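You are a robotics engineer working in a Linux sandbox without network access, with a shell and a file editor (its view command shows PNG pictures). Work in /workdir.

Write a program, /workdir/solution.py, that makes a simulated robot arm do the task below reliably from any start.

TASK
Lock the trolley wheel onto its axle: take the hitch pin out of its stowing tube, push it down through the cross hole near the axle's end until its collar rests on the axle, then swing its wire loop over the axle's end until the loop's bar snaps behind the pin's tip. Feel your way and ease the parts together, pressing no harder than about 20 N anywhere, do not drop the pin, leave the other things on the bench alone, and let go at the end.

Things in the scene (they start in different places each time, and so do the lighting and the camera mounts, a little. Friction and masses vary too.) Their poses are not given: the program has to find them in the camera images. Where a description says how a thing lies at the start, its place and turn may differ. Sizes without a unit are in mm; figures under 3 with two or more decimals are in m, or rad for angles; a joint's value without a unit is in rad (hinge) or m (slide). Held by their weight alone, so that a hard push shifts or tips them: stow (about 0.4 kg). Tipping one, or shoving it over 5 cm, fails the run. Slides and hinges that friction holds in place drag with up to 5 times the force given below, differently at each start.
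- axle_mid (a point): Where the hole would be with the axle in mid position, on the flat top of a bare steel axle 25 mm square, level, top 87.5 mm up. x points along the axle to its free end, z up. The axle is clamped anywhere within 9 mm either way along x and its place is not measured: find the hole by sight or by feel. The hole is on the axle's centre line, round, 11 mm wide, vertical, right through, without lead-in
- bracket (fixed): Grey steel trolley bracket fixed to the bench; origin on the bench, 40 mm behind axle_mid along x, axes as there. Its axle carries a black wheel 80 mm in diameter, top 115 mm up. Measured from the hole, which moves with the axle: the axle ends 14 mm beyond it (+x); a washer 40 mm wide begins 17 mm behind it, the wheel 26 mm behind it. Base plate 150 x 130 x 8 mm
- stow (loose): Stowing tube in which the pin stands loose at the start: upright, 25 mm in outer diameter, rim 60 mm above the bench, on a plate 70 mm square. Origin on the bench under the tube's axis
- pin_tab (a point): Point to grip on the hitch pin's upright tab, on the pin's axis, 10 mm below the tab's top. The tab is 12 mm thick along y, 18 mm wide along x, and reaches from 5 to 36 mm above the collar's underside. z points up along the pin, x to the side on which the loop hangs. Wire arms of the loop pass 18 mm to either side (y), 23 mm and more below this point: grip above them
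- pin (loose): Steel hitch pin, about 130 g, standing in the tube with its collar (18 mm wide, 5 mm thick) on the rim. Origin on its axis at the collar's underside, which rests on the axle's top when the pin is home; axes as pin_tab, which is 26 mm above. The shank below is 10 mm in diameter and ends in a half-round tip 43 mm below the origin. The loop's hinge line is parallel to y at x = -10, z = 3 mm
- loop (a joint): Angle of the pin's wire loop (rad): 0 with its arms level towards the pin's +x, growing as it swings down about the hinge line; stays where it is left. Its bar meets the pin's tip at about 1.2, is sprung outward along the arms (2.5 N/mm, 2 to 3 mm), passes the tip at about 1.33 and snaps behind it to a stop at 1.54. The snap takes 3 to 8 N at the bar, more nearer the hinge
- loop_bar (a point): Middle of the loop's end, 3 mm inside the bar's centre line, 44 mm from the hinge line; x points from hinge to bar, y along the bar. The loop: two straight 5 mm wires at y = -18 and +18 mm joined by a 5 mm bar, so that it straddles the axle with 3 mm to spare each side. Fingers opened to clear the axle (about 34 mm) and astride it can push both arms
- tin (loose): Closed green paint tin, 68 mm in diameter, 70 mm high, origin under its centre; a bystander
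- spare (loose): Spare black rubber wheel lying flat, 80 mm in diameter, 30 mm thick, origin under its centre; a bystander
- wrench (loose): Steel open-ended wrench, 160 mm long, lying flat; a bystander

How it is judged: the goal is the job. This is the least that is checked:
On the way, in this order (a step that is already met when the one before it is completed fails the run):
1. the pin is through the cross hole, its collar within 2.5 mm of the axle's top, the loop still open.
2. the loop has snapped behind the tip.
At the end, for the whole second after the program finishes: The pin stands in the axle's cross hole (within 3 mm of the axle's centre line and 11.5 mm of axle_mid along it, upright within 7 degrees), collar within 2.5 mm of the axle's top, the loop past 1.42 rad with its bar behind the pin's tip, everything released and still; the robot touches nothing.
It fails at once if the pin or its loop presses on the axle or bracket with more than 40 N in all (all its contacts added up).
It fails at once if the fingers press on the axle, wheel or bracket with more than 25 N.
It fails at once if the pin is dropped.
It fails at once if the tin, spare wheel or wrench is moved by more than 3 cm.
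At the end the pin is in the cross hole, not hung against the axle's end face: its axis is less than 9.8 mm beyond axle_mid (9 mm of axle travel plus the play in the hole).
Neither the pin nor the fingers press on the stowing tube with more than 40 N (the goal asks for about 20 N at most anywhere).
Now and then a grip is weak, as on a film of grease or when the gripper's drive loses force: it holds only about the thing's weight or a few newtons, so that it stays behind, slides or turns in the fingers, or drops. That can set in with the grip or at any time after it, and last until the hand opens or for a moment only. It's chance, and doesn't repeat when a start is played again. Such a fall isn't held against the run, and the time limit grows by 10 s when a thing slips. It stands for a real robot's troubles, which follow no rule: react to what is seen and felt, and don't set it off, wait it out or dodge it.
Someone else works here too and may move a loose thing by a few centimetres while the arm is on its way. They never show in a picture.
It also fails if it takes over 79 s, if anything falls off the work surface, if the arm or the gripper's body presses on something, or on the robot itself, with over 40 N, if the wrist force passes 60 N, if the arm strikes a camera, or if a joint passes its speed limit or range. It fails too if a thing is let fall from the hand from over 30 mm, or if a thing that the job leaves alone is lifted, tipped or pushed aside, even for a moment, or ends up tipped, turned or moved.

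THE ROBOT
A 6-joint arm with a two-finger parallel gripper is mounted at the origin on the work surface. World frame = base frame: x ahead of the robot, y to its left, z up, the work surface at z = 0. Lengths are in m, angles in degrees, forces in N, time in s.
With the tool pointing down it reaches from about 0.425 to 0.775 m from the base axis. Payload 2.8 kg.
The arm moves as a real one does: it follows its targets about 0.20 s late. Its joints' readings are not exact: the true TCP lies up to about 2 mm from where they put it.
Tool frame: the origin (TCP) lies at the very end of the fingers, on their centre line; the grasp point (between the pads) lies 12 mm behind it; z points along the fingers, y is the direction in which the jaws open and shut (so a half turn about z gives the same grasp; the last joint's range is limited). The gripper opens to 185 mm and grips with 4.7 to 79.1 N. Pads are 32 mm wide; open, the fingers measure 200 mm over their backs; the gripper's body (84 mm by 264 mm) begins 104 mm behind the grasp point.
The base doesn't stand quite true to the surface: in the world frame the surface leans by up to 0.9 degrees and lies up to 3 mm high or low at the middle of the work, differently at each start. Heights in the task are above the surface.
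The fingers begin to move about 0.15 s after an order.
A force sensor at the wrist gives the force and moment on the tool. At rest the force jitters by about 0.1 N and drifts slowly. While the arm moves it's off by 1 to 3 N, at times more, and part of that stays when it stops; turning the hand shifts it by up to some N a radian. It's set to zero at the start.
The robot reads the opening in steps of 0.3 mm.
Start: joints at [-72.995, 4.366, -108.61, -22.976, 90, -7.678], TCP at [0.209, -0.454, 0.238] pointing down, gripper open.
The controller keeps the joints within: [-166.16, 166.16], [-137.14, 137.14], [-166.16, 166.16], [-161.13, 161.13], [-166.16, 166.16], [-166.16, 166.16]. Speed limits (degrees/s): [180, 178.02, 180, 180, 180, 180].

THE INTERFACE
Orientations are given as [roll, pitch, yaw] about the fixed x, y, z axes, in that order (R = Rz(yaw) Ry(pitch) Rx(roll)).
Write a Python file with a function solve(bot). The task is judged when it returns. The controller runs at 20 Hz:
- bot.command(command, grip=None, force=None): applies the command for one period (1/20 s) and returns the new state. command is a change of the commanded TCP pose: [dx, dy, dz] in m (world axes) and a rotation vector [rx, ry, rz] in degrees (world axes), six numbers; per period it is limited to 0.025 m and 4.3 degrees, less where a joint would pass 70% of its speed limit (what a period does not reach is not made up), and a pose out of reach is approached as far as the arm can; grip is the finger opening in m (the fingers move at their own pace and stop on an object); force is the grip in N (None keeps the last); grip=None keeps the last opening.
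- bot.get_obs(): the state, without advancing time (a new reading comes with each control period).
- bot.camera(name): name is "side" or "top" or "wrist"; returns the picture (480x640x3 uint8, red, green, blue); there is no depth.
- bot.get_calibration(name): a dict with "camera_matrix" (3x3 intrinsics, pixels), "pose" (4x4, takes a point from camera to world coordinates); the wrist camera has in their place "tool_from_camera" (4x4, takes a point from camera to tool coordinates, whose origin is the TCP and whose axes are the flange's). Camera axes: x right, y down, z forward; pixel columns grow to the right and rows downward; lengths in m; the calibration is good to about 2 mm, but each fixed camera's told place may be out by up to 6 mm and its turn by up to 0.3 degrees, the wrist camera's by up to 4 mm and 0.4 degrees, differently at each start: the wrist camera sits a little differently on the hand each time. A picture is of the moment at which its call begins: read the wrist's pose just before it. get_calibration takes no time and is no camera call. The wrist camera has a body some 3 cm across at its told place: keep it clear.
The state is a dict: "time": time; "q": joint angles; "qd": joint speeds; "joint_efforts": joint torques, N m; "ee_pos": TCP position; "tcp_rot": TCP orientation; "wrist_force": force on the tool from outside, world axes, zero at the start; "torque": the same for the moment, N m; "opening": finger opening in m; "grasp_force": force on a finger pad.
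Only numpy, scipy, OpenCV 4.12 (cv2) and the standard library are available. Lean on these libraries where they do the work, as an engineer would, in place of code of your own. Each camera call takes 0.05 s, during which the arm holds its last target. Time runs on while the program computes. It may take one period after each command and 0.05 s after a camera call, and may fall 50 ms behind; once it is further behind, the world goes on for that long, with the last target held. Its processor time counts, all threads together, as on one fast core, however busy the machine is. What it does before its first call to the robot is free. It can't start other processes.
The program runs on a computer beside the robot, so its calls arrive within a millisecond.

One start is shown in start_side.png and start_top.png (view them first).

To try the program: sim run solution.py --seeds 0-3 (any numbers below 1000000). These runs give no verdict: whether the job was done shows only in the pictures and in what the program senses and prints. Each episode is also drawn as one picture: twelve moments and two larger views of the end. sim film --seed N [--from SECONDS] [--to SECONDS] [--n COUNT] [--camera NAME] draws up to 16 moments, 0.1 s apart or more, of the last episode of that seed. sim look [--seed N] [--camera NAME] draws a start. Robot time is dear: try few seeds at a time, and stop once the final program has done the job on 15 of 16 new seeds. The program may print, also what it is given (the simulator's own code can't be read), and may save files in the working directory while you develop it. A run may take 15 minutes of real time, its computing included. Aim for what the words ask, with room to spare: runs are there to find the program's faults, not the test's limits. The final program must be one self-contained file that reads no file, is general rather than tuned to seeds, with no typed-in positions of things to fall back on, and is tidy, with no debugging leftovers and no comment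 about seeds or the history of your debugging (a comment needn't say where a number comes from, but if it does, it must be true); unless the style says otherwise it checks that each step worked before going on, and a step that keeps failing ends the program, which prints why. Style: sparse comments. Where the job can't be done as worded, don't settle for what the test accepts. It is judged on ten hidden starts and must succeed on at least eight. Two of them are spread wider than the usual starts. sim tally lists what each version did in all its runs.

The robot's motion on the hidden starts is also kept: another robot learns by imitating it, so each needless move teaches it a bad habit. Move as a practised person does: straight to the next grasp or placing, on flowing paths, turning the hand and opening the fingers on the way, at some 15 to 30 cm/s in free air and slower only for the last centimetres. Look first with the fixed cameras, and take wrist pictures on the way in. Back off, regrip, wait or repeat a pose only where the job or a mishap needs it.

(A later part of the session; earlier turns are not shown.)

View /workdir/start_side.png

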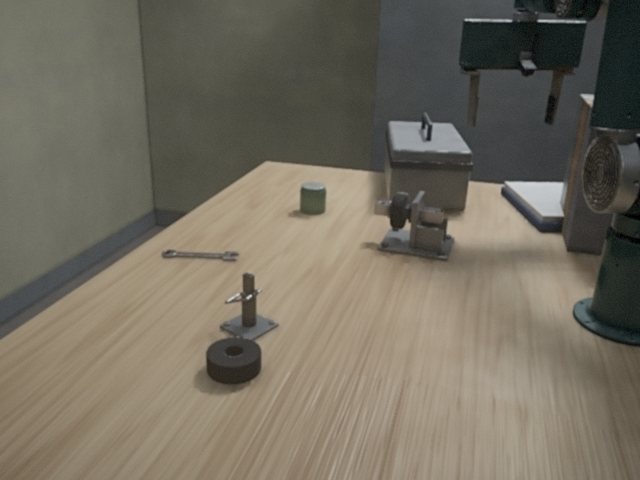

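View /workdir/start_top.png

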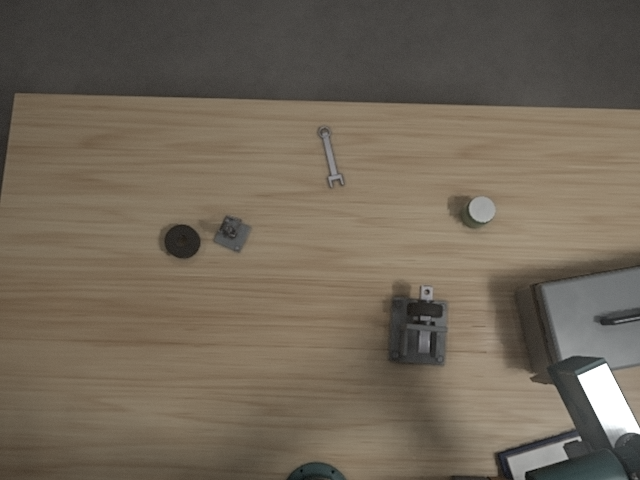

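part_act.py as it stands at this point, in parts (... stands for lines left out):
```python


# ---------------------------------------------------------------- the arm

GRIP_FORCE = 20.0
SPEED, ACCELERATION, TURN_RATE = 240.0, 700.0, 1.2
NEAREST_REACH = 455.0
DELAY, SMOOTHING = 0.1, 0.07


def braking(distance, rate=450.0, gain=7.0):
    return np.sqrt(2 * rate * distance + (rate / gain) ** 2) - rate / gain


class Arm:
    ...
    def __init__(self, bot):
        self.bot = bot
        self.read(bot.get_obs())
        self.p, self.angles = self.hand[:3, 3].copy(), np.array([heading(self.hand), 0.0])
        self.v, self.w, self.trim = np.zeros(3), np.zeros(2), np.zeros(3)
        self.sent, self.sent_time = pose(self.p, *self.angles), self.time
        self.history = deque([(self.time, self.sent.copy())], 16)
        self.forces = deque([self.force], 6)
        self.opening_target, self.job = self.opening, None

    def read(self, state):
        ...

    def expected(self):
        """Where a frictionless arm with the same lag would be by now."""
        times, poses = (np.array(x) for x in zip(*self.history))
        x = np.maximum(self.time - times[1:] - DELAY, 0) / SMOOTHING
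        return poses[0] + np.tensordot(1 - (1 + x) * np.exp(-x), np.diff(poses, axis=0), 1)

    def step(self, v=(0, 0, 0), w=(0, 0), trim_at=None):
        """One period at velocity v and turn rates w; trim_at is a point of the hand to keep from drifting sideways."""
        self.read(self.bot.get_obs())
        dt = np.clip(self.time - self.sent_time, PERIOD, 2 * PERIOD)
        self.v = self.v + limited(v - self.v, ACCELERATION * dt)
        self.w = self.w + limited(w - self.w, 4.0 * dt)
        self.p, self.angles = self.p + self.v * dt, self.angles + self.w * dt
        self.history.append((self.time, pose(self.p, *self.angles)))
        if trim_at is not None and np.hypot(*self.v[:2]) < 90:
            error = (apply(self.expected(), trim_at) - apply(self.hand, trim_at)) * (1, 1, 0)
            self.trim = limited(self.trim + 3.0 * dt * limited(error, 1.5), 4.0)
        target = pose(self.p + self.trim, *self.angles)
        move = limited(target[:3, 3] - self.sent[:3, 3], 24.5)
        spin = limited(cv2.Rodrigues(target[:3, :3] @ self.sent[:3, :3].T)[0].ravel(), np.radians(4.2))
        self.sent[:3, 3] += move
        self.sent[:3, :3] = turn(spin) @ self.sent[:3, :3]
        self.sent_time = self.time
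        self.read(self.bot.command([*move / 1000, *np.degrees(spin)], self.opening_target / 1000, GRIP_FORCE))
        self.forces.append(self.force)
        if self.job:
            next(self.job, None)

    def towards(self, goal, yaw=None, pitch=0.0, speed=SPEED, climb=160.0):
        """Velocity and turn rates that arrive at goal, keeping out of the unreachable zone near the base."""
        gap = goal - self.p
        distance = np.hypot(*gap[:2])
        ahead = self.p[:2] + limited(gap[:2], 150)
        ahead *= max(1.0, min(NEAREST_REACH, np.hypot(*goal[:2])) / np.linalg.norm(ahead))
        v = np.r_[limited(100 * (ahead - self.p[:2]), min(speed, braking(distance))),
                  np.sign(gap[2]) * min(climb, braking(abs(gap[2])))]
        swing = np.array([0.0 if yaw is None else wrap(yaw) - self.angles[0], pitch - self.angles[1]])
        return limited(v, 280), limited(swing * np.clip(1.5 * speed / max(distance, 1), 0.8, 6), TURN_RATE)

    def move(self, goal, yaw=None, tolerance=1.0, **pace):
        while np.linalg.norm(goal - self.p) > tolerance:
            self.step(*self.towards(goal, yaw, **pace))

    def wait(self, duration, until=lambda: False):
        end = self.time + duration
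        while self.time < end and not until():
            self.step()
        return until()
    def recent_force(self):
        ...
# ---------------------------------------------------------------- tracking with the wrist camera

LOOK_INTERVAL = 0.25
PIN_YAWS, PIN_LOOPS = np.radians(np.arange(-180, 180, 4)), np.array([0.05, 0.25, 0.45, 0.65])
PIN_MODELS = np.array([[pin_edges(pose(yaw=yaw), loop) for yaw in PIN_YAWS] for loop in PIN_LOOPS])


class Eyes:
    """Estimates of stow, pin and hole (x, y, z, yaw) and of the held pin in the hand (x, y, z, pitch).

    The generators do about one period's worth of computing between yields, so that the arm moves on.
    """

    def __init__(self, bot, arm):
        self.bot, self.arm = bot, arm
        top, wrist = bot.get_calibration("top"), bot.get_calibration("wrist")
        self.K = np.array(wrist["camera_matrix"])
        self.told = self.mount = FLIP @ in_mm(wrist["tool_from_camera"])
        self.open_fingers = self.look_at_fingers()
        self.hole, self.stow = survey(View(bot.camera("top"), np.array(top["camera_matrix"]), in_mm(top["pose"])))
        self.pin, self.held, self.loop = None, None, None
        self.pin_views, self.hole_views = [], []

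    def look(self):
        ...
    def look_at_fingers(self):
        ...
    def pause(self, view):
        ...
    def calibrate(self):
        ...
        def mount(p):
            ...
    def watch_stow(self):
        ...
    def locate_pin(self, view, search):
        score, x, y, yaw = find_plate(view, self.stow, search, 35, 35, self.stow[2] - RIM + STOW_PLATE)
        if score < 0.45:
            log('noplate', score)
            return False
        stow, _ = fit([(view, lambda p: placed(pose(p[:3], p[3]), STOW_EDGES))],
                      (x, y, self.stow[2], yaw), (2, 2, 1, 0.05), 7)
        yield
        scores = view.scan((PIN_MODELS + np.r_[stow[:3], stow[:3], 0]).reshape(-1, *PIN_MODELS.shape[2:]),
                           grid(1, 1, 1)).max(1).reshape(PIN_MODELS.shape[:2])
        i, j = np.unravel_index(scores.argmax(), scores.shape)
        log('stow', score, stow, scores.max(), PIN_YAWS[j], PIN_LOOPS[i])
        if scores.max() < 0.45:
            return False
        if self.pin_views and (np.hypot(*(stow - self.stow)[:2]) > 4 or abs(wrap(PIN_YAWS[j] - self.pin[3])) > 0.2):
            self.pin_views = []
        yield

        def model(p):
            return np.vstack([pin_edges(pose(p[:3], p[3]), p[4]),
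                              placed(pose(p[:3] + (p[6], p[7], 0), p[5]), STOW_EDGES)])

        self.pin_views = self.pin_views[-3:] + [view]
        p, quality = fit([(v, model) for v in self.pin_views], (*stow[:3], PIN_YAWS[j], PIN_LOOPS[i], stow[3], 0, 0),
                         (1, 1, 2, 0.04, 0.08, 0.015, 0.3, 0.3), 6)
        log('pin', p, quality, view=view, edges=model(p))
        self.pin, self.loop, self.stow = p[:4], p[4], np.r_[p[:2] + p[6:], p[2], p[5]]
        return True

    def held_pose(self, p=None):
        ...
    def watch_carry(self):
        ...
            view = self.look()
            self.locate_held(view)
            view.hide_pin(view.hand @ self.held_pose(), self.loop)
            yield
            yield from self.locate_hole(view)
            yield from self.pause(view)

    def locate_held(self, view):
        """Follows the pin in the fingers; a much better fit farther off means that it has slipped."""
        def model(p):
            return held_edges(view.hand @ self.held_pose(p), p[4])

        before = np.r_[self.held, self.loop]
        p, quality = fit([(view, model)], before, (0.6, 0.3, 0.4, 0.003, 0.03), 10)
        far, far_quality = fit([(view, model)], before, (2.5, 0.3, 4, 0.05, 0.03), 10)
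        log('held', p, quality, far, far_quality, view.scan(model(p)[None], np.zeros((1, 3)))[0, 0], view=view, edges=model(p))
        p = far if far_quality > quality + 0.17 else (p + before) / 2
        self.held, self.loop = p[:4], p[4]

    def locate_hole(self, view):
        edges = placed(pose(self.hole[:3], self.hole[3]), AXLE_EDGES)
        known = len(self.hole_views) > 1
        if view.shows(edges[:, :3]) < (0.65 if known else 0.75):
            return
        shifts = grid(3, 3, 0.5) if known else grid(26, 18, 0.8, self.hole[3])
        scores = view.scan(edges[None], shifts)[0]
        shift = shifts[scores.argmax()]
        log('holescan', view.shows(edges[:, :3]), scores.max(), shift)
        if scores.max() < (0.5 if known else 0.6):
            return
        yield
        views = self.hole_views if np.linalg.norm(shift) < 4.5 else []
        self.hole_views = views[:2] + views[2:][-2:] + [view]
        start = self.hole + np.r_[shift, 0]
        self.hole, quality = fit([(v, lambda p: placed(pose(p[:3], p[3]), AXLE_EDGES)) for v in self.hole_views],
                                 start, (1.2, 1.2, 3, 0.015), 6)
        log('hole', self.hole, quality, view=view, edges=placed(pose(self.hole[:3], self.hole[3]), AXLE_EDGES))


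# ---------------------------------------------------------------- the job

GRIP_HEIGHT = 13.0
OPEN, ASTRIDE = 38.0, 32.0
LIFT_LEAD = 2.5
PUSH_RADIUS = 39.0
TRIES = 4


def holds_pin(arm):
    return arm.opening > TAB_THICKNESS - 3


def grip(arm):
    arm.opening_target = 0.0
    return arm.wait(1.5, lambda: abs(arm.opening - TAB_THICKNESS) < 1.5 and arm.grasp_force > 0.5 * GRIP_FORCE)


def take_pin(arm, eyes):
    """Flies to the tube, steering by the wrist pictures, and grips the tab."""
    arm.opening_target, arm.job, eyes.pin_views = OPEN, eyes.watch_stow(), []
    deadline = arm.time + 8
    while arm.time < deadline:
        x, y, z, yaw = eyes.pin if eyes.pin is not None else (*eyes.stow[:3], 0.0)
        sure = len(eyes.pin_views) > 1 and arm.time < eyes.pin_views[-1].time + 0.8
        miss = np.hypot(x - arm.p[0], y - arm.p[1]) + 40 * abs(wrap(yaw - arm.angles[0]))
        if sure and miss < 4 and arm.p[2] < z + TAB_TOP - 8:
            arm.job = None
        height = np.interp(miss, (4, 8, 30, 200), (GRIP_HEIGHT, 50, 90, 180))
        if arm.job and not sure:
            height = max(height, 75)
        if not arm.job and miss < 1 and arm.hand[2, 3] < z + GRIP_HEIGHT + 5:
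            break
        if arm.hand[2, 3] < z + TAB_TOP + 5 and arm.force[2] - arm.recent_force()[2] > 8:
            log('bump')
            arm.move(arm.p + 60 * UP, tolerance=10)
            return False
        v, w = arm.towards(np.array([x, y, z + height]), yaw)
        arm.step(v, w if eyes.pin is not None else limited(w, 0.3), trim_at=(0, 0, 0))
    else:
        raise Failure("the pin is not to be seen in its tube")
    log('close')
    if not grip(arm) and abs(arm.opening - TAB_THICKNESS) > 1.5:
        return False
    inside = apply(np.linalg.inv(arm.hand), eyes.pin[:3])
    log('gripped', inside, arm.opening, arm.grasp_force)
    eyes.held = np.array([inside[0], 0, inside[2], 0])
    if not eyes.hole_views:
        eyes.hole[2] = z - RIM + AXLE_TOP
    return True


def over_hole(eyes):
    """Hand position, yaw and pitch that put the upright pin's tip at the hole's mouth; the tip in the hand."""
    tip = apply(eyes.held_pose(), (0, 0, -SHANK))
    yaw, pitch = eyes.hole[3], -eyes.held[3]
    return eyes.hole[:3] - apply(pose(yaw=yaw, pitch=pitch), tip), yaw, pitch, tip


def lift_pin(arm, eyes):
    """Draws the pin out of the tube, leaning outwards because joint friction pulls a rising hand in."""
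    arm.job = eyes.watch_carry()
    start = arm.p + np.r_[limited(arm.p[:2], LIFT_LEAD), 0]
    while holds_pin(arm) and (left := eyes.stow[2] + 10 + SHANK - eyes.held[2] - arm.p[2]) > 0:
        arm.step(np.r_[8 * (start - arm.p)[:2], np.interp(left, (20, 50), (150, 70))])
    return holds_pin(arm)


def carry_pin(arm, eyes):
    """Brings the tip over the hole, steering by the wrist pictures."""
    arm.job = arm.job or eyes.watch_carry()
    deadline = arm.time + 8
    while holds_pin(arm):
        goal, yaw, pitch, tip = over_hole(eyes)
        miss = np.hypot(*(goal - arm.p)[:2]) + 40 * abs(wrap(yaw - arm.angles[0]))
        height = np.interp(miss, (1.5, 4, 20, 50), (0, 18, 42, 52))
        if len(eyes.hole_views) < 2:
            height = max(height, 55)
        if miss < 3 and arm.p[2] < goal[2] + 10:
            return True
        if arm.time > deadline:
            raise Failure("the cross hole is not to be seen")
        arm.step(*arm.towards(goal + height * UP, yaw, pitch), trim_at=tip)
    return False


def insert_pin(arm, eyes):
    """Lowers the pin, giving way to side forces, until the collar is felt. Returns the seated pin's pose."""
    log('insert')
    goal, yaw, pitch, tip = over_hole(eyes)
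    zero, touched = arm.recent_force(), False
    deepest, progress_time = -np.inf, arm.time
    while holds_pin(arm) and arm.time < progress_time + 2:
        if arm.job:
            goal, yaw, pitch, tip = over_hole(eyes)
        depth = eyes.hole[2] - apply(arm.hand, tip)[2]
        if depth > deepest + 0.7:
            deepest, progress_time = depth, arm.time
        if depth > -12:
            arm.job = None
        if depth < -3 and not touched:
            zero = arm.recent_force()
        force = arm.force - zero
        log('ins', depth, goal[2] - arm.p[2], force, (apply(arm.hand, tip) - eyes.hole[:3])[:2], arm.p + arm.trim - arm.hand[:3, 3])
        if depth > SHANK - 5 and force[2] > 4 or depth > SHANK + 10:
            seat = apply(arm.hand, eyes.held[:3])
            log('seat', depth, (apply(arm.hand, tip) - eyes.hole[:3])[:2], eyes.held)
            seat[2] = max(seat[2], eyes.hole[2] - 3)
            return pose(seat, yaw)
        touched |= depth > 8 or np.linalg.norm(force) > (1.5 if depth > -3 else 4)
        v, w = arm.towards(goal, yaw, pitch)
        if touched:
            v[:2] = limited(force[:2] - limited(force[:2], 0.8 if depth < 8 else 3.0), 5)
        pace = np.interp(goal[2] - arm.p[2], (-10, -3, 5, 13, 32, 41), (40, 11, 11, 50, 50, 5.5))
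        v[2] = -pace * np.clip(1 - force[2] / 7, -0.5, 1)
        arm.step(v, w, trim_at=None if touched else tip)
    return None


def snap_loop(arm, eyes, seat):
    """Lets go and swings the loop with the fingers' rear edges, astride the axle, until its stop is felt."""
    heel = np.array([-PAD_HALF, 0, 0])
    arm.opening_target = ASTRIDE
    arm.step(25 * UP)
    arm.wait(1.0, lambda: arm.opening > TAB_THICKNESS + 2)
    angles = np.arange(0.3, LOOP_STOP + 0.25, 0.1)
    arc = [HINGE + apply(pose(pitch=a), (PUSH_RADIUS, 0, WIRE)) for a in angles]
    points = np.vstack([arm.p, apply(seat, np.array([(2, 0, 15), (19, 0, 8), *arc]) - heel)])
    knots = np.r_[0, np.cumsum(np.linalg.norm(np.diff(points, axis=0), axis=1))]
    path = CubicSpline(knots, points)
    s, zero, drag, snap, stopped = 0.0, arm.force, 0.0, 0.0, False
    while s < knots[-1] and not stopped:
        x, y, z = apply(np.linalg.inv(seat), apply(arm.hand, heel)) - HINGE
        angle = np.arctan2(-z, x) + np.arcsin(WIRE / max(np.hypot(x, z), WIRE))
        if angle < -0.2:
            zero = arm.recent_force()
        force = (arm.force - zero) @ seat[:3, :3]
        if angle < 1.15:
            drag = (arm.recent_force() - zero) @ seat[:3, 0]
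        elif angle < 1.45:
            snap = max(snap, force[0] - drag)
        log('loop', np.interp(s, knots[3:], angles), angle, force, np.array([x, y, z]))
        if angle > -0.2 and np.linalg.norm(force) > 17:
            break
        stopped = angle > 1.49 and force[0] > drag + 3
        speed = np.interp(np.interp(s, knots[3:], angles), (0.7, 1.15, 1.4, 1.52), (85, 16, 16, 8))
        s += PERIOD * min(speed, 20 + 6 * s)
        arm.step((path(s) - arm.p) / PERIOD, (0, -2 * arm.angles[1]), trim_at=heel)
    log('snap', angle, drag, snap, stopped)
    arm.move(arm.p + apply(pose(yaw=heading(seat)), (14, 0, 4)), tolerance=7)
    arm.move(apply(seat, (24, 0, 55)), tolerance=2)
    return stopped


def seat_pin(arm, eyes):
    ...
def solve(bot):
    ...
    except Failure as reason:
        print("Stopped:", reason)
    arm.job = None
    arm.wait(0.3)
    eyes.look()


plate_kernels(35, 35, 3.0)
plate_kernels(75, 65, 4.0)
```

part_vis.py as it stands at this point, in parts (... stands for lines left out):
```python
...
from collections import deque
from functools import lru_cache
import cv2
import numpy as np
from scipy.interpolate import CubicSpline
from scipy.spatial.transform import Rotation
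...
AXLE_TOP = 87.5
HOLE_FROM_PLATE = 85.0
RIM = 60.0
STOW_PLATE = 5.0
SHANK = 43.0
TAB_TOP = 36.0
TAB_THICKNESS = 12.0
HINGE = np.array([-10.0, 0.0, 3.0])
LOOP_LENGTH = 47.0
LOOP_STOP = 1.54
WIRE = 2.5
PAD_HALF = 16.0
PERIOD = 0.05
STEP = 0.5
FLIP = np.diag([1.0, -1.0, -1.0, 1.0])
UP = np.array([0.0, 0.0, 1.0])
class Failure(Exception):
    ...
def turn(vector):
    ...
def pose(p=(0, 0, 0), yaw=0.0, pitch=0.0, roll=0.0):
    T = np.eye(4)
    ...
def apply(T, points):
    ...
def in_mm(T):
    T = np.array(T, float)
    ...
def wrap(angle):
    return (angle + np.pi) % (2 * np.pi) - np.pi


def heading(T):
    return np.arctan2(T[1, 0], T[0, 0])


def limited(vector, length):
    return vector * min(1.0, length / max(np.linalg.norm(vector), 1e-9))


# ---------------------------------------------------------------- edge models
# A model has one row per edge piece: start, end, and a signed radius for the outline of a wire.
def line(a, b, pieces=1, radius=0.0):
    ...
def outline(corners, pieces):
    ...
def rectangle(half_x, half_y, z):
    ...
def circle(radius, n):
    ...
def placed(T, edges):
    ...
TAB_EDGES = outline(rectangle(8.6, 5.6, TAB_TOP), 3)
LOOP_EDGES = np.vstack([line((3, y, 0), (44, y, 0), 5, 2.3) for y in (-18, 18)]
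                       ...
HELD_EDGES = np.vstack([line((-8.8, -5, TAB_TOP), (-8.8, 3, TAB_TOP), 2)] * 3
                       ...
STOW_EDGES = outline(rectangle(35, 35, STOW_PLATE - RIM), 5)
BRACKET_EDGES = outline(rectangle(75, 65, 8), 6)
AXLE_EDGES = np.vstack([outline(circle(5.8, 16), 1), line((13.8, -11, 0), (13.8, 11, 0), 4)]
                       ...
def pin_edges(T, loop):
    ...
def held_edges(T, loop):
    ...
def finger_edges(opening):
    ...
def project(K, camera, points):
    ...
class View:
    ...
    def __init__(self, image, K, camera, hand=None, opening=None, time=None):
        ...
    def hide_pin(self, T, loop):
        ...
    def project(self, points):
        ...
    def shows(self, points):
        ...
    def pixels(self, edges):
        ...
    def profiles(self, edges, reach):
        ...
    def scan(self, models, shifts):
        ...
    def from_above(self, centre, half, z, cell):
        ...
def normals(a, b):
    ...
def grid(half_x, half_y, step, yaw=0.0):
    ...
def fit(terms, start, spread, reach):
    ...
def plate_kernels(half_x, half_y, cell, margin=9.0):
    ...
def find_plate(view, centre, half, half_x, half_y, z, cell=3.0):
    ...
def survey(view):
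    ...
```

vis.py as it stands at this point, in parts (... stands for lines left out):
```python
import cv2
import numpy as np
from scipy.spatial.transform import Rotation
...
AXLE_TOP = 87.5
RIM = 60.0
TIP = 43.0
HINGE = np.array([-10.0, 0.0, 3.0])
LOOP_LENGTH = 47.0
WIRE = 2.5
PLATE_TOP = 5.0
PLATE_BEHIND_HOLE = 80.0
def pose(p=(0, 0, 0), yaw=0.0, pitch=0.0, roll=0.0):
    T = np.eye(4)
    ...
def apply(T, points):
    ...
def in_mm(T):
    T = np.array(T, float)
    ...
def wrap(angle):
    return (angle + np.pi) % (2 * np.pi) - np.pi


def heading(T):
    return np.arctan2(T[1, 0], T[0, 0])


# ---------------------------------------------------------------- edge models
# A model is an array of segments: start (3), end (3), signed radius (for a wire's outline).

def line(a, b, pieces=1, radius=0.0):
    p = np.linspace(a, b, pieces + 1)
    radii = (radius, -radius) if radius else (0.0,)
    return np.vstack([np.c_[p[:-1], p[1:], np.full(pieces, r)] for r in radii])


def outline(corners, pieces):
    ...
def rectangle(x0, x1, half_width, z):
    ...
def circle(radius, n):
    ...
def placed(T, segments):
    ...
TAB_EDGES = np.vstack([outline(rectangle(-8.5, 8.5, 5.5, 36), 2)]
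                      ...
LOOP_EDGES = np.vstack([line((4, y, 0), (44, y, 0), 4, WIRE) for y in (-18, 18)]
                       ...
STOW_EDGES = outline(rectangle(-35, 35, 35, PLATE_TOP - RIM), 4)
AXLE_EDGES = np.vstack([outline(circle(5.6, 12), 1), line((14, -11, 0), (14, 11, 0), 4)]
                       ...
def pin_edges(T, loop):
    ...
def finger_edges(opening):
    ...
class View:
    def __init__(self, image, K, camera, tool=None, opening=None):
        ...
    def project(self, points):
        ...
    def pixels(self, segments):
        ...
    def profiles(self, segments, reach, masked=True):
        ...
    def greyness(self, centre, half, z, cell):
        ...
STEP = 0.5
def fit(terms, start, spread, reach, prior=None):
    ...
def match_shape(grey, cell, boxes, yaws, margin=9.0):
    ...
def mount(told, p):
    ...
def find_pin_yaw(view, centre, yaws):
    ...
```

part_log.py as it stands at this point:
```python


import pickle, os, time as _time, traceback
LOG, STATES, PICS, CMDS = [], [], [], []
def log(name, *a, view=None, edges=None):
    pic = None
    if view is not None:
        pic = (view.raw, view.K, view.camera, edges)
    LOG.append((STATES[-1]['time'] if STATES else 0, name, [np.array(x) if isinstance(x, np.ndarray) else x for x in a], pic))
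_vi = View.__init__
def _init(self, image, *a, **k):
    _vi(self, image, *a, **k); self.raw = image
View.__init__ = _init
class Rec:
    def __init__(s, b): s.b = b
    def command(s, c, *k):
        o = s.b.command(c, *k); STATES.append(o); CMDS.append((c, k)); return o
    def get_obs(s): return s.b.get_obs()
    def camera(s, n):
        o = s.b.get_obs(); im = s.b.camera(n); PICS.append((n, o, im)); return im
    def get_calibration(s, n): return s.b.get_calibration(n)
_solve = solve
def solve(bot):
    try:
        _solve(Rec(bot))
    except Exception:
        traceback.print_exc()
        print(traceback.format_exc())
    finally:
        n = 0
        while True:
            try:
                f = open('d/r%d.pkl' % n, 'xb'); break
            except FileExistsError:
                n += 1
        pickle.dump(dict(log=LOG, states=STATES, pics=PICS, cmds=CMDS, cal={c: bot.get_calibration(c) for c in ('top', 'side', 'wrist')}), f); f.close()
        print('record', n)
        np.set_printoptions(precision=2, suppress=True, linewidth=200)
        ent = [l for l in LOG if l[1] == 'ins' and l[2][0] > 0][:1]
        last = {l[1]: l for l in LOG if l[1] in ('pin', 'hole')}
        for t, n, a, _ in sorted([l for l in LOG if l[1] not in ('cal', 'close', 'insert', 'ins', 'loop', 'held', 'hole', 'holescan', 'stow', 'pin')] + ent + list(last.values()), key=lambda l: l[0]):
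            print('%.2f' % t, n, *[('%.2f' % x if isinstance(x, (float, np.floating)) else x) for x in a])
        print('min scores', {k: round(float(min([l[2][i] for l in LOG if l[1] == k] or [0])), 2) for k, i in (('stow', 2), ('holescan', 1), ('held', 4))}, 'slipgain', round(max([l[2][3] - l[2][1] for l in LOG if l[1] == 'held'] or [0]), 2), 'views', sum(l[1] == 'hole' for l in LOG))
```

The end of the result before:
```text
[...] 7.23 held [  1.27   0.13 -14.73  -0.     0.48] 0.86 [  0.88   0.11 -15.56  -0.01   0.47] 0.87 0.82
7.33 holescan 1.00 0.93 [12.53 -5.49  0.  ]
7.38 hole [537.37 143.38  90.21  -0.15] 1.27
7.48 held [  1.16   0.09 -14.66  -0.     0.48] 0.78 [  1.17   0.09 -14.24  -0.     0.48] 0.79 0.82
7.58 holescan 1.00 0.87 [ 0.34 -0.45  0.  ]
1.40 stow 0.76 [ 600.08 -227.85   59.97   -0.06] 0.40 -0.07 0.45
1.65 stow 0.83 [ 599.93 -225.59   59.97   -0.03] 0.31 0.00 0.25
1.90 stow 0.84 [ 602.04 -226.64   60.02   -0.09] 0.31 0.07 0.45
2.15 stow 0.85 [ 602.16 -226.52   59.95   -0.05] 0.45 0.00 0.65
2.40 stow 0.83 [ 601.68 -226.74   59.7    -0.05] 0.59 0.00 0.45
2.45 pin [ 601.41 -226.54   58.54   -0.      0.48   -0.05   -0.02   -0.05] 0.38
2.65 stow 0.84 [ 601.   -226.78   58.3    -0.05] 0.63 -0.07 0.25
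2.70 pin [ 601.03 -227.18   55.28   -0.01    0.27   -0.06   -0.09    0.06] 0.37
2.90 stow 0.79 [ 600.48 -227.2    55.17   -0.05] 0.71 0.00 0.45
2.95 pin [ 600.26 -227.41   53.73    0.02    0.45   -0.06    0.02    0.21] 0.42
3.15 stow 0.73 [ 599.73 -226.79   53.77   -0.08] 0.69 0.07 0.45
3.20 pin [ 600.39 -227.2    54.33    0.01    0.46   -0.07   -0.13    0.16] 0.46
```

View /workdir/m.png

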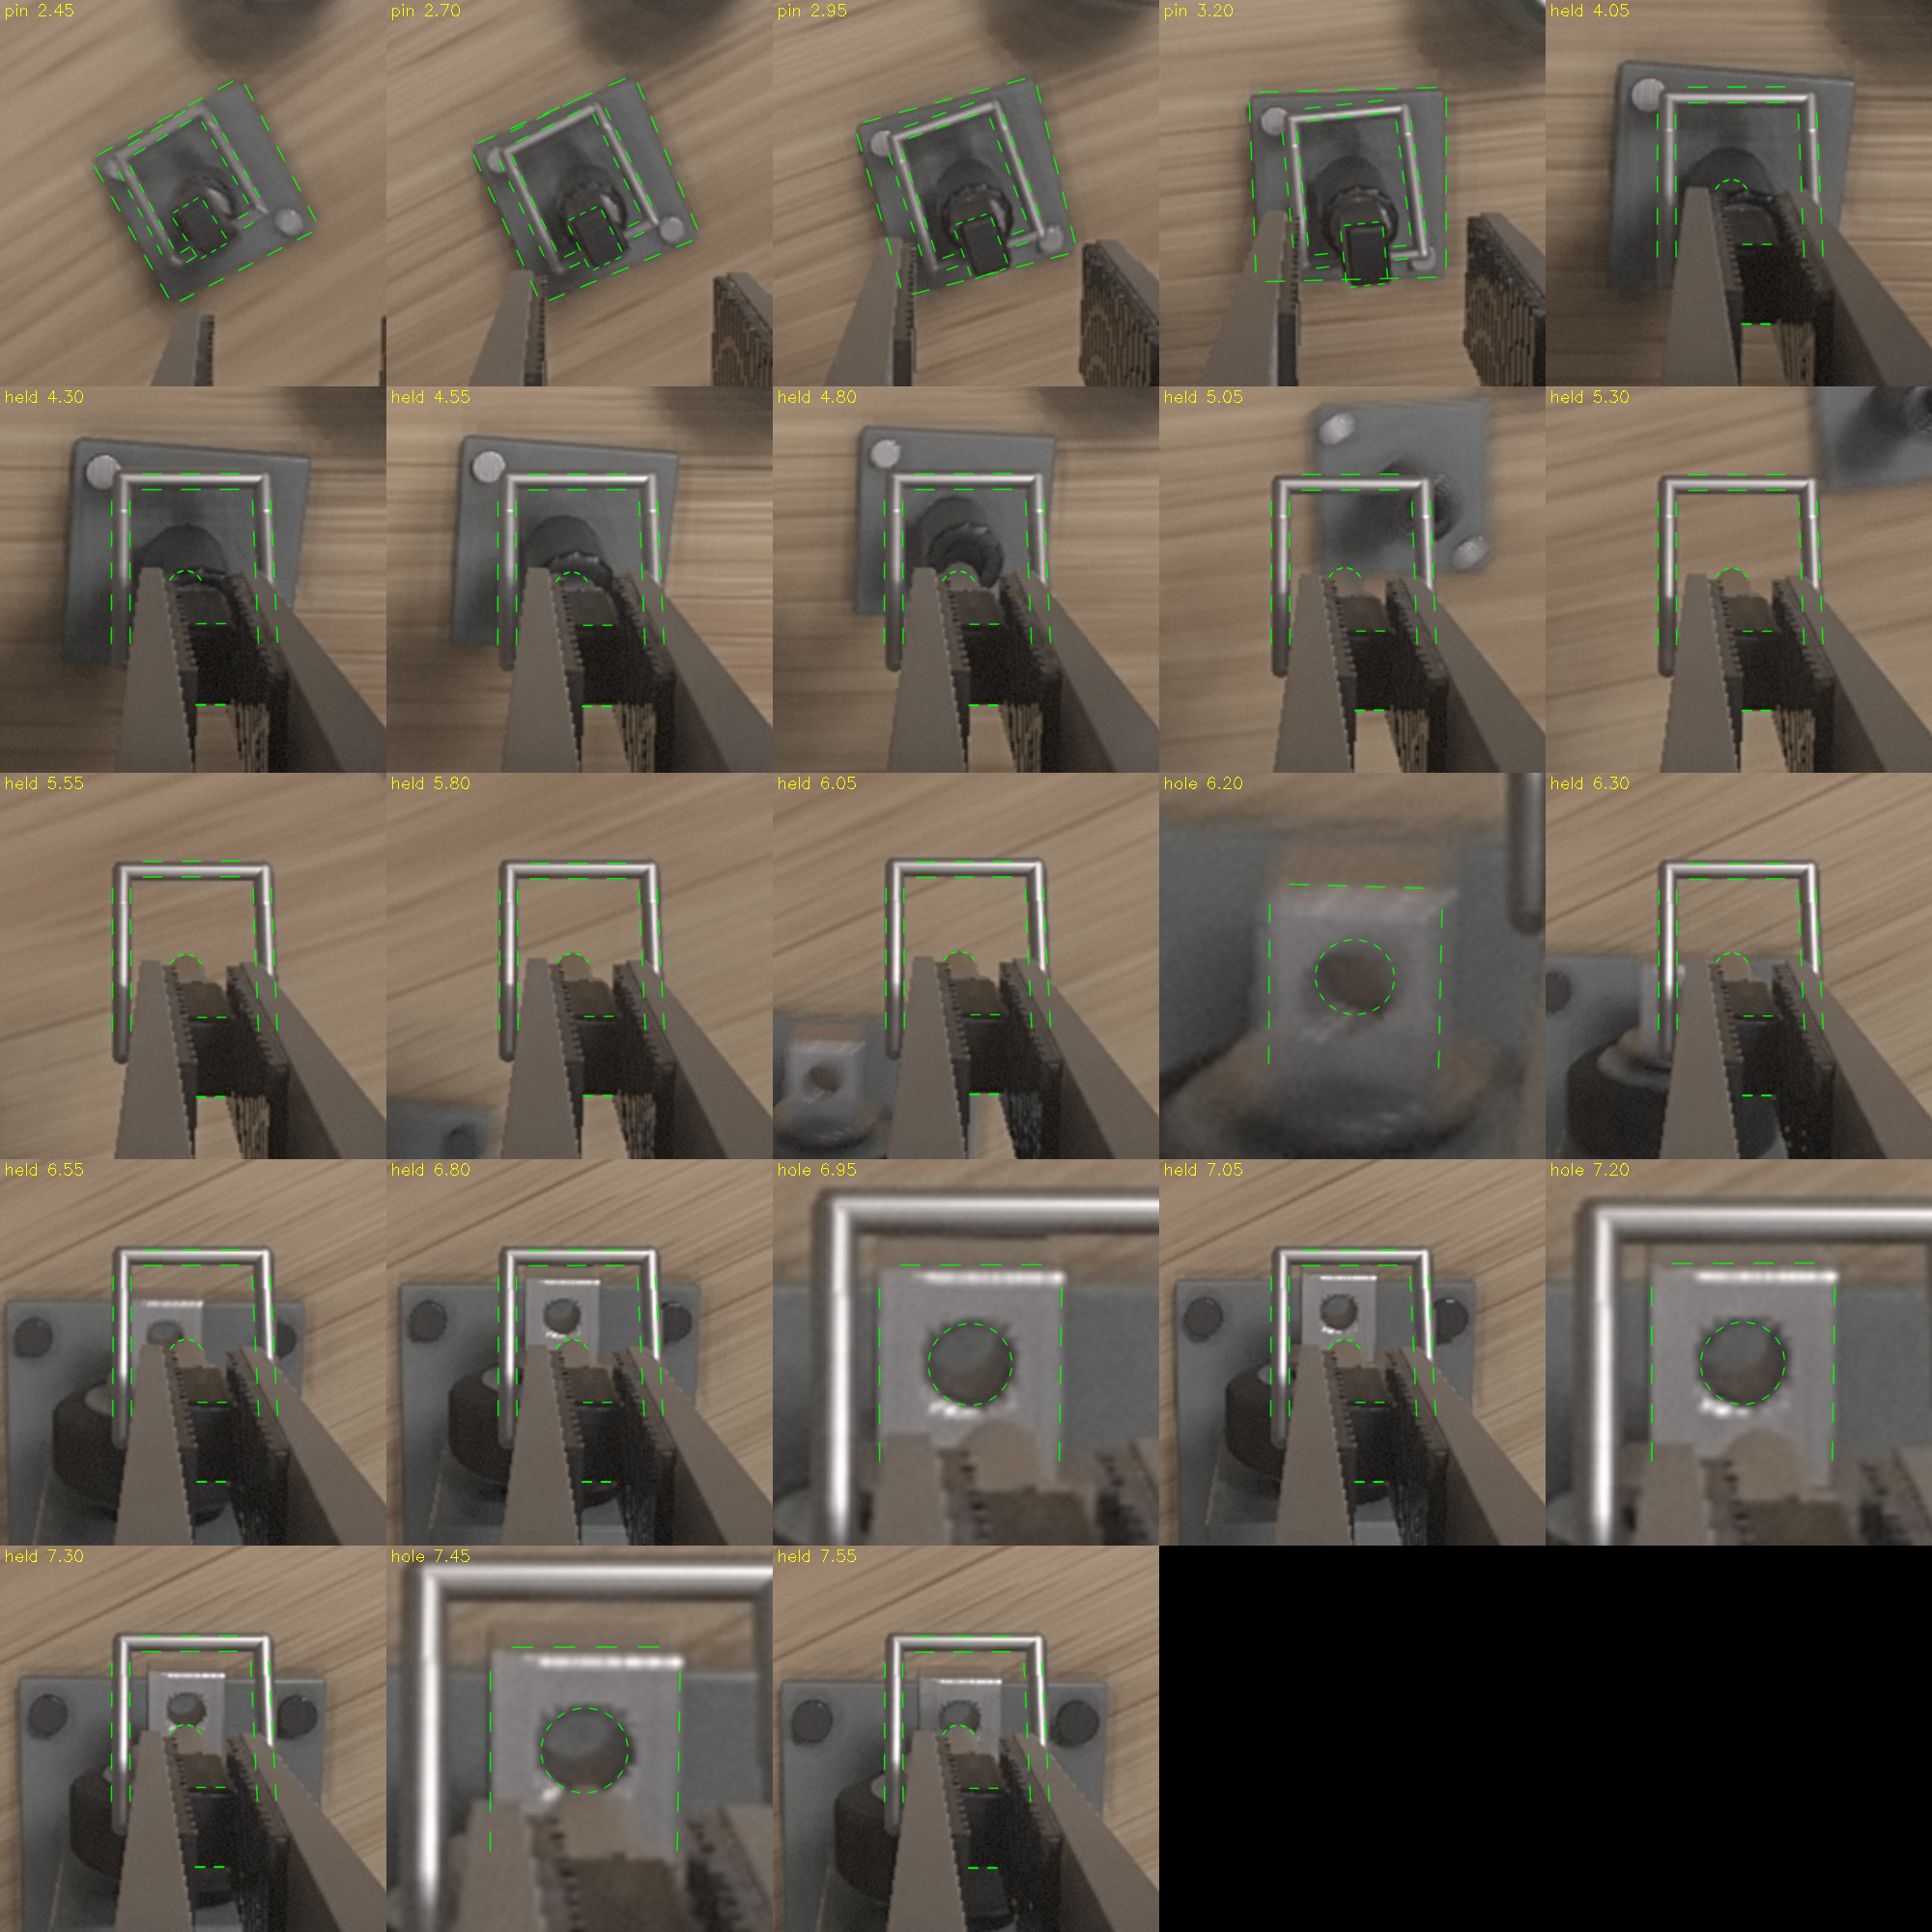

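```bash
cd /workdir; python3 - <<'E'
s=open('part_act.py').read()
def rep(a,b,cnt=1):
    global s
    assert a in s,a
    s=s.replace(a,b)
def between(a,b,new):
    global s
    i=s.index(a);j=s.index(b,i);s=s[:i]+new+s[j:]
rep("240.0, 700.0, 1.2","240.0, 700.0, 0.93")
rep("DELAY, SMOOTHING = 0.1, 0.07","DELAY, SMOOTHING = 0.075, 0.07\nTURN_LEVER = 60.0")
rep('''def limited''','''def limited''') if 'def limited' in s else None
rep("""        self.v, self.w, self.trim = np.zeros(3), np.zeros(2), np.zeros(3)
""","""        self.v, self.w, self.trim, self.bias = np.zeros(3), np.zeros(2), np.zeros(3), np.zeros(4)
""")
rep("""        self.forces = deque([self.force], 6)
""","""        self.forces, self.errors = deque([self.force], 6), deque([np.zeros(4)] * 12, 12)
""")
between("    def step(self","    def towards(",'''    def correct(self, point, dt):
        """Stiffens the arm sideways at a point of the hand, and makes up what the controller has left out."""
        expected = self.expected()
        error = apply(expected, point) - apply(self.hand, point)
        self.errors.append(np.r_[error, TURN_LEVER * wrap(heading(expected) - heading(self.hand))])
        self.bias += 1.2 * dt * beyond(np.median(self.errors, 0), 0.8)
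        gain = np.interp(np.hypot(*self.v[:2]), (70, 140), (0.7, 0))
        self.trim += 0.5 * (gain * limited(error * (1, 1, 0), 3.0) - self.trim)

    def step(self, v=(0, 0, 0), w=(0, 0), steady=None):
        """One period at velocity v and turn rates w; steady is a point of the hand to keep on its path."""
        self.read(self.bot.get_obs())
        dt = np.clip(self.time - self.sent_time, PERIOD, 2 * PERIOD)
        self.v = self.v + limited(v - self.v, ACCELERATION * dt)
        self.w = self.w + limited(w - self.w, 4.0 * dt)
        self.p, self.angles = self.p + self.v * dt, self.angles + self.w * dt
        if steady is not None:
            self.correct(steady, dt)
        shift, twist = self.trim + self.bias[:3], self.bias[3] / TURN_LEVER
        target = pose(self.p + shift, self.angles[0] + twist, self.angles[1])
        move = limited(target[:3, 3] - self.sent[:3, 3], 19.0)
        spin = limited(cv2.Rodrigues(target[:3, :3] @ self.sent[:3, :3].T)[0].ravel(), np.radians(3.4))
        self.sent[:3, 3] += move
        self.sent[:3, :3] = turn(spin) @ self.sent[:3, :3]
        self.sent_time = self.time
        self.history.append((self.time, pose(self.sent[:3, 3] - shift, heading(self.sent) - twist, self.angles[1])))
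        self.read(self.bot.command([*move / 1000, *np.degrees(spin)], self.opening_target / 1000, GRIP_FORCE))
        self.forces.append(self.force)
        if self.job:
            next(self.job, None)

''')
rep('''    def move(self, goal, yaw=None, tolerance=1.0, **pace):
        while np.linalg.norm(goal - self.p) > tolerance:
            self.step(*self.towards(goal, yaw, **pace))
''','''    def move(self, goal, tolerance, **pace):
        while np.linalg.norm(goal - self.p) > tolerance:
            self.step(*self.towards(goal, pitch=self.angles[1], **pace))
''')
s=s.replace("trim_at=","steady=")
rep("        self.pin, self.held, self.loop = None, None, None\n","        self.pin, self.held, self.loop, self.slipping = None, None, None, False\n")
rep("""        yield
        scores = view.scan((PIN_MODELS + np.r_[stow[:3], stow[:3], 0]).reshape(-1, *PIN_MODELS.shape[2:]),
                           grid(1, 1, 1)).max(1).reshape(PIN_MODELS.shape[:2])
        i, j = np.unravel_index(scores.argmax(), scores.shape)
        log('stow', score, stow, scores.max(), PIN_YAWS[j], PIN_LOOPS[i])
        if scores.max() < 0.45:
            return False
        if self.pin_views and (np.hypot(*(stow - self.stow)[:2]) > 4 or abs(wrap(PIN_YAWS[j] - self.pin[3])) > 0.2):
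            self.pin_views = []
        yield
""","""        if np.hypot(*(stow - self.stow)[:2]) > 4.5 and score > 0.6:
            self.stow, self.pin_views = stow, []
        yield
        score, yaw, loop = find_standing_pin(view, stow[:3])
        log('stow', score, stow, score, yaw, loop)
        if score < 0.45:
            return False
        if self.pin_views and (np.hypot(*(stow - self.stow)[:2]) > 4.5 or abs(wrap(yaw - self.pin[3])) > 0.2):
            self.pin_views = []
        yield
""")
rep("(*stow[:3], PIN_YAWS[j], PIN_LOOPS[i], stow[3], 0, 0)","(*stow[:3], yaw, loop, stow[3], 0, 0)")
rep('''class Eyes:''','''def find_standing_pin(view, place):
    """Score, yaw and loop angle of an upright pin whose origin is at place."""
    models = (PIN_MODELS + np.r_[place, place, 0]).reshape(-1, *PIN_MODELS.shape[2:])
    scores = view.scan(models, grid(1, 1, 1)).max(1).reshape(PIN_MODELS.shape[:2])
    i, j = np.unravel_index(scores.argmax(), scores.shape)
    return scores[i, j], PIN_YAWS[j], PIN_LOOPS[i]


class Eyes:''')
between("    def locate_held(","    def locate_hole(",'''    def locate_held(self, view):
        """Follows the pin in the fingers. A much better fit farther off, twice running, means it has slipped."""
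        def model(p):
            return held_edges(view.hand @ self.held_pose(p), p[4])

        before = np.r_[self.held, self.loop]
        near, quality = fit([(view, model)], before, (0.8, 0.3, 1.0, 0.001, 0.04), 14)
        far, far_quality = fit([(view, model)], before, (2.5, 0.3, 6, 0.07, 0.03), 14)
        log('held', near, quality, far, far_quality, quality, view=view, edges=model(near))
        slipping = far_quality > quality + 0.12 and (abs(far - before) > (2.5, 9, 4, 0.05, 9)).any()
        p = far if slipping and self.slipping else before if slipping else (near + before) / 2
        if slipping and self.slipping: log('SLIP', far)
        self.held, self.loop, self.slipping = p[:4], p[4], slipping

''')
rep("""        start = self.hole + np.r_[shift, 0]
        self.hole, quality = fit([(v, lambda p: placed(pose(p[:3], p[3]), AXLE_EDGES)) for v in self.hole_views],
                                 start, (1.2, 1.2, 3, 0.015), 6)
""","""        hole, quality = fit([(v, lambda p: placed(pose(p[:3], p[3]), AXLE_EDGES)) for v in self.hole_views],
                            self.hole + np.r_[shift, 0], (1.2, 1.2, 3, 0.015), 6)
        # The pictures tell the height about as well as the bench under the tube does: take the mean.
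        ray = hole[:3] - view.camera[:3, 3]
        hole[:3] += ray / ray[2] * (self.stow[2] - RIM + AXLE_TOP - hole[2]) / 2
        self.hole = hole
""")
rep("OPEN, ASTRIDE = 38.0, 32.0","OPEN, ASTRIDE, OVER_WIRES = 38.0, 31.5, 28.0\nBRACKET_TOP = 120.0")
rep("""        sure = len(eyes.pin_views)""","""        if not eyes.pin_views:
            x, y = eyes.stow[:2]
        sure = len(eyes.pin_views)""")
rep("    if not grip(arm) and abs(arm.opening - TAB_THICKNESS) > 1.5:\n","    if not grip(arm):\n")
rep("""    return arm.wait(1.5, lambda: abs(arm.opening - TAB_THICKNESS) < 1.5 and arm.grasp_force > 0.5 * GRIP_FORCE)""",
"""    return arm.wait(0.9, lambda: abs(arm.opening - TAB_THICKNESS) < 1.5 and holds_firmly(arm))""")
rep("def grip(arm):","def holds_firmly(arm):\n    return arm.grasp_force > 0.6 * GRIP_FORCE\n\n\ndef grip(arm):")
between("def lift_pin(","def carry_pin(",'''def lift_pin(arm, eyes):
    """Draws the pin out of the tube, or sets it back if the grip weakens."""
    start = arm.p.copy()
    # Joint friction pulls a rising hand towards the base.
    line_up = start + np.r_[limited(start[:2], LIFT_LEAD), 0]
    while holds_firmly(arm) and (left := eyes.stow[2] + 12 + SHANK - eyes.held[2] - arm.p[2]) > 0:
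        arm.step(np.r_[8 * (line_up - arm.p)[:2], np.interp(left, (20, 50), (150, 70))])
    if holds_firmly(arm):
        return True
    log('weak', arm.grasp_force, arm.p - start, arm.hand[:3, 3] - start)
    arm.wait(0.4)
    zero = arm.recent_force()
    while holds_pin(arm) and arm.p[2] > start[2] + 1 and arm.force[2] < zero[2] + 3:
        arm.step(*arm.towards(start, climb=12))
    return False


''')
rep("    arm.job = arm.job or eyes.watch_carry()\n","    arm.job = eyes.watch_carry()\n")
rep("""        arm.step(*arm.towards(goal + height * UP, yaw, pitch), steady=tip)""","""        speed = SPEED
        if miss > 25 and arm.p[2] + tip[2] < BRACKET_TOP + 5:
            x, y, _ = apply(np.linalg.inv(pose(eyes.hole[:3], yaw)), arm.p)
            speed = min(SPEED, braking(max(np.hypot(max(abs(x + 60) - 40, 0), max(abs(y) - 45, 0)) - 40, 0)))
        arm.step(*arm.towards(goal + height * UP, yaw, pitch, speed), steady=tip)""")
rep("""    while holds_pin(arm) and arm.time < progress_time + 2:""","""    while holds_pin(arm) and arm.time < progress_time + 2 and deepest < SHANK + 14:""")
rep("""        if depth > SHANK - 5 and force[2] > 4 or depth > SHANK + 10:""","""        if depth > SHANK - 5.5 and force[2] > 4:""")
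rep("""            seat[2] = max(seat[2], eyes.hole[2] - 3)
""","""            seat[2] = max(seat[2], eyes.hole[2] - 3.5)
""")
rep("limited(force[:2] - limited(force[:2], 0.8 if depth < 8 else 3.0), 5)","limited(beyond(force[:2], 0.8 if depth < 8 else 3.0), 5)")
rep("(-10, -3, 5, 13, 32, 41)","(-10, -3, 5, 13, 31, 40.5)")
between("def snap_loop(","plate_kernels(35",'''def sweep_path(start, seat):
    """The TCP's spline over its length, from the tab out over the hinge and round with the loop; loop angles."""
    angles = np.arange(0.3, LOOP_STOP + 0.25, 0.1)
    arc = [HINGE + apply(pose(pitch=a), (PUSH_RADIUS, 0, WIRE)) for a in angles]
    points = np.vstack([start, apply(seat, np.array([(2, 0, 15), (19, 0, 8), *arc]) - HEEL)])
    knots = np.r_[0, np.cumsum(np.linalg.norm(np.diff(points, axis=0), axis=1))]
    return CubicSpline(knots, points), lambda s: np.interp(s, knots[3:], angles)


def snap_loop(arm, seat):
    """Lets go and swings the loop with the fingers' rear edges, astride the axle, until its stop is felt."""
    arm.opening_target = OVER_WIRES
    arm.step(25 * UP)
    arm.wait(1.0, lambda: arm.opening > TAB_THICKNESS + 2)
    if arm.p[2] < seat[2, 3] + 10:
        arm.move(np.r_[arm.p[:2], seat[2, 3] + GRIP_HEIGHT], 1.5)
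    path, planned_angle = sweep_path(arm.p, seat)
    s, zero, drag, stopped = 0.0, arm.force, 0.0, False
    deadline = arm.time + 8
    while s < path.x[-1] and arm.time < deadline and not stopped:
        x, y, z = apply(np.linalg.inv(seat), apply(arm.hand, HEEL)) - HINGE
        angle = np.arctan2(-z, x) + np.arcsin(WIRE / max(np.hypot(x, z), WIRE))
        if angle < -0.2:
            zero = arm.recent_force()
        if angle < 1.1:
            drag = (arm.recent_force() - zero) @ seat[:3, 0]
        force = (arm.force - zero) @ seat[:3, :3]
        log('loop', planned_angle(s), angle, force, np.array([x, y, z]))
        stopped = angle > 1.49 and force[0] > max(drag, 0) + 3
        if angle > -0.2 and np.linalg.norm(force) > (10 if angle < 1.1 else 17):
            break
        speed = np.interp(planned_angle(s), (0.4, 0.95, 1.4, 1.52), (75, 17, 17, 8))
        if planned_angle(s) > 0.6:
            arm.opening_target = ASTRIDE
        if 0.6 < planned_angle(s) < 1.0:
            speed *= np.interp(abs(y), (1.5, 2.5), (1, 0.2))
        s += PERIOD * min(speed, 20 + 6 * s)
        arm.step((path(s) - arm.p) / PERIOD, (0, -3 * arm.angles[1]), steady=HEEL)
    log('snap', angle, drag, stopped)
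    arm.move(arm.p + seat[:3, :3] @ (14, 0, 4), 7)
    arm.opening_target = OPEN
    arm.move(apply(seat, (22, 0, 55)), 2)
    return stopped


def regrip_in_hole(arm, eyes, origin):
    """Grips a pin that stands in the hole, which squares it to the axle, and presses it home."""
    arm.job, arm.opening_target = None, OPEN
    for height, climb in ((50, 160), (GRIP_HEIGHT + 5, 40)):
        goal, zero = origin + height * UP, arm.recent_force()
        while np.linalg.norm(goal - arm.p) > 0.5 or abs(arm.angles[1]) > 0.01:
            arm.step(*arm.towards(goal, eyes.hole[3], climb=climb), steady=(0, 0, 0))
            if arm.force[2] > zero[2] + 7:
                arm.move(arm.p + 30 * UP, 5)
                return None
    arm.wait(0.2)
    if not grip(arm):
        return None
    eyes.held = np.array([0, 0, origin[2] - arm.hand[2, 3], 0])
    return insert_pin(arm, eyes)


def fell_into_hole(arm, eyes):
    arm.job, arm.opening_target = None, OPEN
    if np.hypot(*(arm.p - eyes.hole[:3])[:2]) > 30:
        return False
    arm.move(np.r_[arm.p[:2], max(arm.p[2], eyes.hole[2] + 80)], 2)
    arm.wait(0.8, lambda: arm.opening > OPEN - 1)
    score, yaw, _ = find_standing_pin(eyes.look(), eyes.hole[:3])
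    log('inhole', score, yaw)
    return score > 0.42 and abs(wrap(yaw - eyes.hole[3])) < 0.6


def bring_pin_home(arm, eyes):
    """Carries and inserts the held pin. Returns the seated pin's pose, or None if it has left the fingers."""
    for _ in range(TRIES):
        seat = insert_pin(arm, eyes) if carry_pin(arm, eyes) else None
        if seat is not None:
            return seat
        if not holds_pin(arm):
            return regrip_in_hole(arm, eyes, eyes.hole[:3]) if fell_into_hole(arm, eyes) else None
        log('blocked')
        arm.job, eyes.hole_views = None, []
        arm.move(np.r_[arm.p[:2], over_hole(eyes)[0][2] + 50], 10, climb=80)
    raise Failure("the pin does not go into the hole")


def lock_wheel(arm, eyes):
    for _ in range(TRIES):
        seat = bring_pin_home(arm, eyes) if take_pin(arm, eyes) and lift_pin(arm, eyes) else None
        if seat is not None:
            break
        log('lost', arm.opening)
    else:
        raise Failure("the pin keeps slipping out of the fingers")
    for _ in range(TRIES):
        if snap_loop(arm, seat):
            return
        seat = regrip_in_hole(arm, eyes, seat[:3, 3])
        if seat is None:
            raise Failure("the loop did not snap and the pin is not home in the hole")
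    raise Failure("the loop does not snap behind the tip")


def solve(bot):
    arm = Arm(bot)
    try:
        eyes = Eyes(bot, arm)
        log('survey', eyes.hole, eyes.stow)
        lock_wheel(arm, eyes)
    except Failure as reason:
        print("Stopped:", reason)
    arm.job = None
    arm.wait(0.25)


''')
rep("PUSH_RADIUS = 39.0\n","PUSH_RADIUS = 39.0\nHEEL = np.array([-PAD_HALF, 0.0, 0.0])\n")
rep("arm.move(arm.p + 60 * UP, tolerance=10)","arm.move(arm.p + 60 * UP, 10)")
rep("""(apply(arm.hand, tip) - eyes.hole[:3])[:2], arm.p + arm.trim - arm.hand[:3, 3])""","""(apply(arm.hand, tip) - eyes.hole[:3])[:2], arm.bias)""")
open('part_act.py','w').write(s)
s=open('part_vis.py').read()
rep('''

# ---------------------------------------------------------------- edge models''','''

def beyond(vector, length):
    return vector - limited(vector, length)


# ---------------------------------------------------------------- edge models''')
open('part_vis.py','w').write(s)
s=open('part_log.py').read()
rep("        _solve(Rec(bot))\n","        r = Rec(bot); _solve(r); r.camera('wrist')\n")
rep("        print('min scores'","""        LL = np.array([[l[2][1], *l[2][2], *l[2][3]] for l in LOG if l[1] == 'loop'] or [[0] * 7])
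        print('sweep |y| early %.1f astride %.1f; snap force %.1f' % (abs(LL[(LL[:, 0] > -.1), 5]).max(initial=0), abs(LL[LL[:, 0] > .9, 5]).max(initial=0), LL[(LL[:, 0] > 1.1) & (LL[:, 0] < 1.45), 1].max(initial=0)), 'min grasp', round(min([o['grasp_force'] for o in STATES if abs(o['opening'] - .01186) < .0004] or [0]), 1))
        print('min scores'""")
open('part_log.py','w').write(s)
E
cat part_vis.py part_act.py part_log.py > dev.py; sim run dev.py --seeds 14-16 | grep -v drawn;  sim run dev.py --seeds 3-3 | grep -v drawn
```

```text
seed 14: ran (17.15 s)
  peaks (forces smoothed over 0.04 s; joint_speed as a share of its limit): {'wrist_N': 9.86, 'joint_speed': 0.31}
  printed:
    record 19
    0.00 survey [630.23 -14.49  87.5    0.37] [654.   195.    60.     0.65]
    4.25 pin [656.24 189.96  60.4    0.84   0.36   0.65   0.26   0.07] 0.52
    5.05 gripped [ -0.84   0.39 -12.33] 11.86 19.97
    7.80 hole [632.12 -21.82  87.36   0.37] 0.89
    8.70 ins 0.05 1.74 [ 0.22 -0.08  0.28] [-0.38 -0.85] [-1.   -0.66 -1.59 -0.13]
    10.80 seat 42.27 [0.88 0.87] [ -1.24   0.58 -13.19   0.  ]
    14.40 snap 1.60 1.55 True
    sweep |y| early 1.5 astride 0.5; snap force 8.3 min grasp 20.0
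    min scores {'stow': 0.51, 'holescan': 0.76, 'held': 0.58} slipgain 0.06 views 3
seed 15: ran (23.65 s)
  peaks (forces smoothed over 0.04 s; joint_speed as a share of its limit): {'wrist_N': 36.5, 'joint_speed': 0.28}
  printed:
    record 20
    0.00 survey [472.25  90.75  87.5   -0.45] [ 600. -222.   60.    0.]
    2.90 pin [ 601.01 -226.89   55.83   -0.      0.32   -0.05   -0.28    0.19] 0.34
    3.75 gripped [ -0.55   0.06 -12.9 ] 11.86 19.94
    7.15 ins 0.23 0.97 [ 1.04 -2.63  3.19] [-0.29  0.62] [-2.15  1.67 -2.95 -0.07]
    11.70 blocked
    13.05 SLIP [ -0.66   0.74 -18.76  -0.03   0.5 ]
    14.45 hole [467.01  89.36  86.93  -0.47] 0.82
    17.25 seat 45.06 [0.08 0.32] [ -0.18   0.93 -18.74  -0.03]
    20.90 snap 1.60 1.16 True
    sweep |y| early 1.6 astride 0.4; snap force 5.6 min grasp 9.7
    min scores {'stow': 0.31, 'holescan': 0.67, 'held': 0.29} slipgain 0.28 views 7
seed 16: ran (17.45 s)
  peaks (forces smoothed over 0.04 s; joint_speed as a share of its limit): {'wrist_N': 11.13, 'joint_speed': 0.23}
  printed:
    record 18
    0.00 survey [ 639.22 -275.61   87.5    -0.18] [423.   186.    60.     0.65]
    3.75 pin [426.33 189.57  62.3    0.23   0.45   0.65  -0.42  -0.09] 0.49
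    4.60 gripped [  0.64  -0.58 -11.37] 11.86 19.95
    8.10 hole [ 652.72 -270.63   91.07   -0.16] 0.91
    8.90 ins 0.28 3.11 [0.97 2.93 4.66] [ 0.73 -2.29] [ 0.39 -2.55 -0.7  -0.17]
    10.85 seat 40.91 [1.69 0.32] [  1.49   0.05 -10.13  -0.  ]
    14.70 snap 1.62 0.96 True
    sweep |y| early 1.5 astride 1.4; snap force 4.8 min grasp 20.0
    min scores {'stow': 0.55, 'holescan': 0.81, 'held': 0.55} slipgain 0.1 views 5
3 run
seed 3: ran (21.75 s)
  peaks (forces smoothed over 0.04 s; joint_speed as a share of its limit): {'wrist_N': 16.07, 'joint_speed': 0.46}
  printed:
    record 21
    0.00 survey [ 551.11 -194.62   87.5     0.07] [531.    84.    60.    -0.79]
    4.30 gripped [ -0.39  -0.64 -12.37] 11.86 19.89
    4.65 weak 8.91 [ 2.37  0.4  29.06] [-1.23  0.08  4.79]
    7.85 lost 11.86
    7.85 bump
    8.40 lost 38.06
    9.15 pin [530.31  89.07  57.94  -0.83   0.42  -0.75   0.44   0.2 ] 0.64
    10.15 gripped [  0.42  -0.25 -13.12] 11.86 19.98
    12.65 hole [ 553.92 -191.49   84.02    0.08] 0.85
    13.35 ins 0.28 2.07 [-0.07 -0.18  0.49] [-0.21 -2.15] [-0.39 -2.5  -1.3  -0.12]
    15.40 seat 42.29 [ 0.55 -0.69] [  0.35  -0.57 -12.93   0.  ]
    19.00 snap 1.58 0.76 True
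    sweep |y| early 1.8 astride 1.3; snap force 6.4 min grasp 8.9
    min scores {'stow': 0.6, 'holescan': 0.68, 'held': 0.6} slipgain 0.07 views 5
1 run
```

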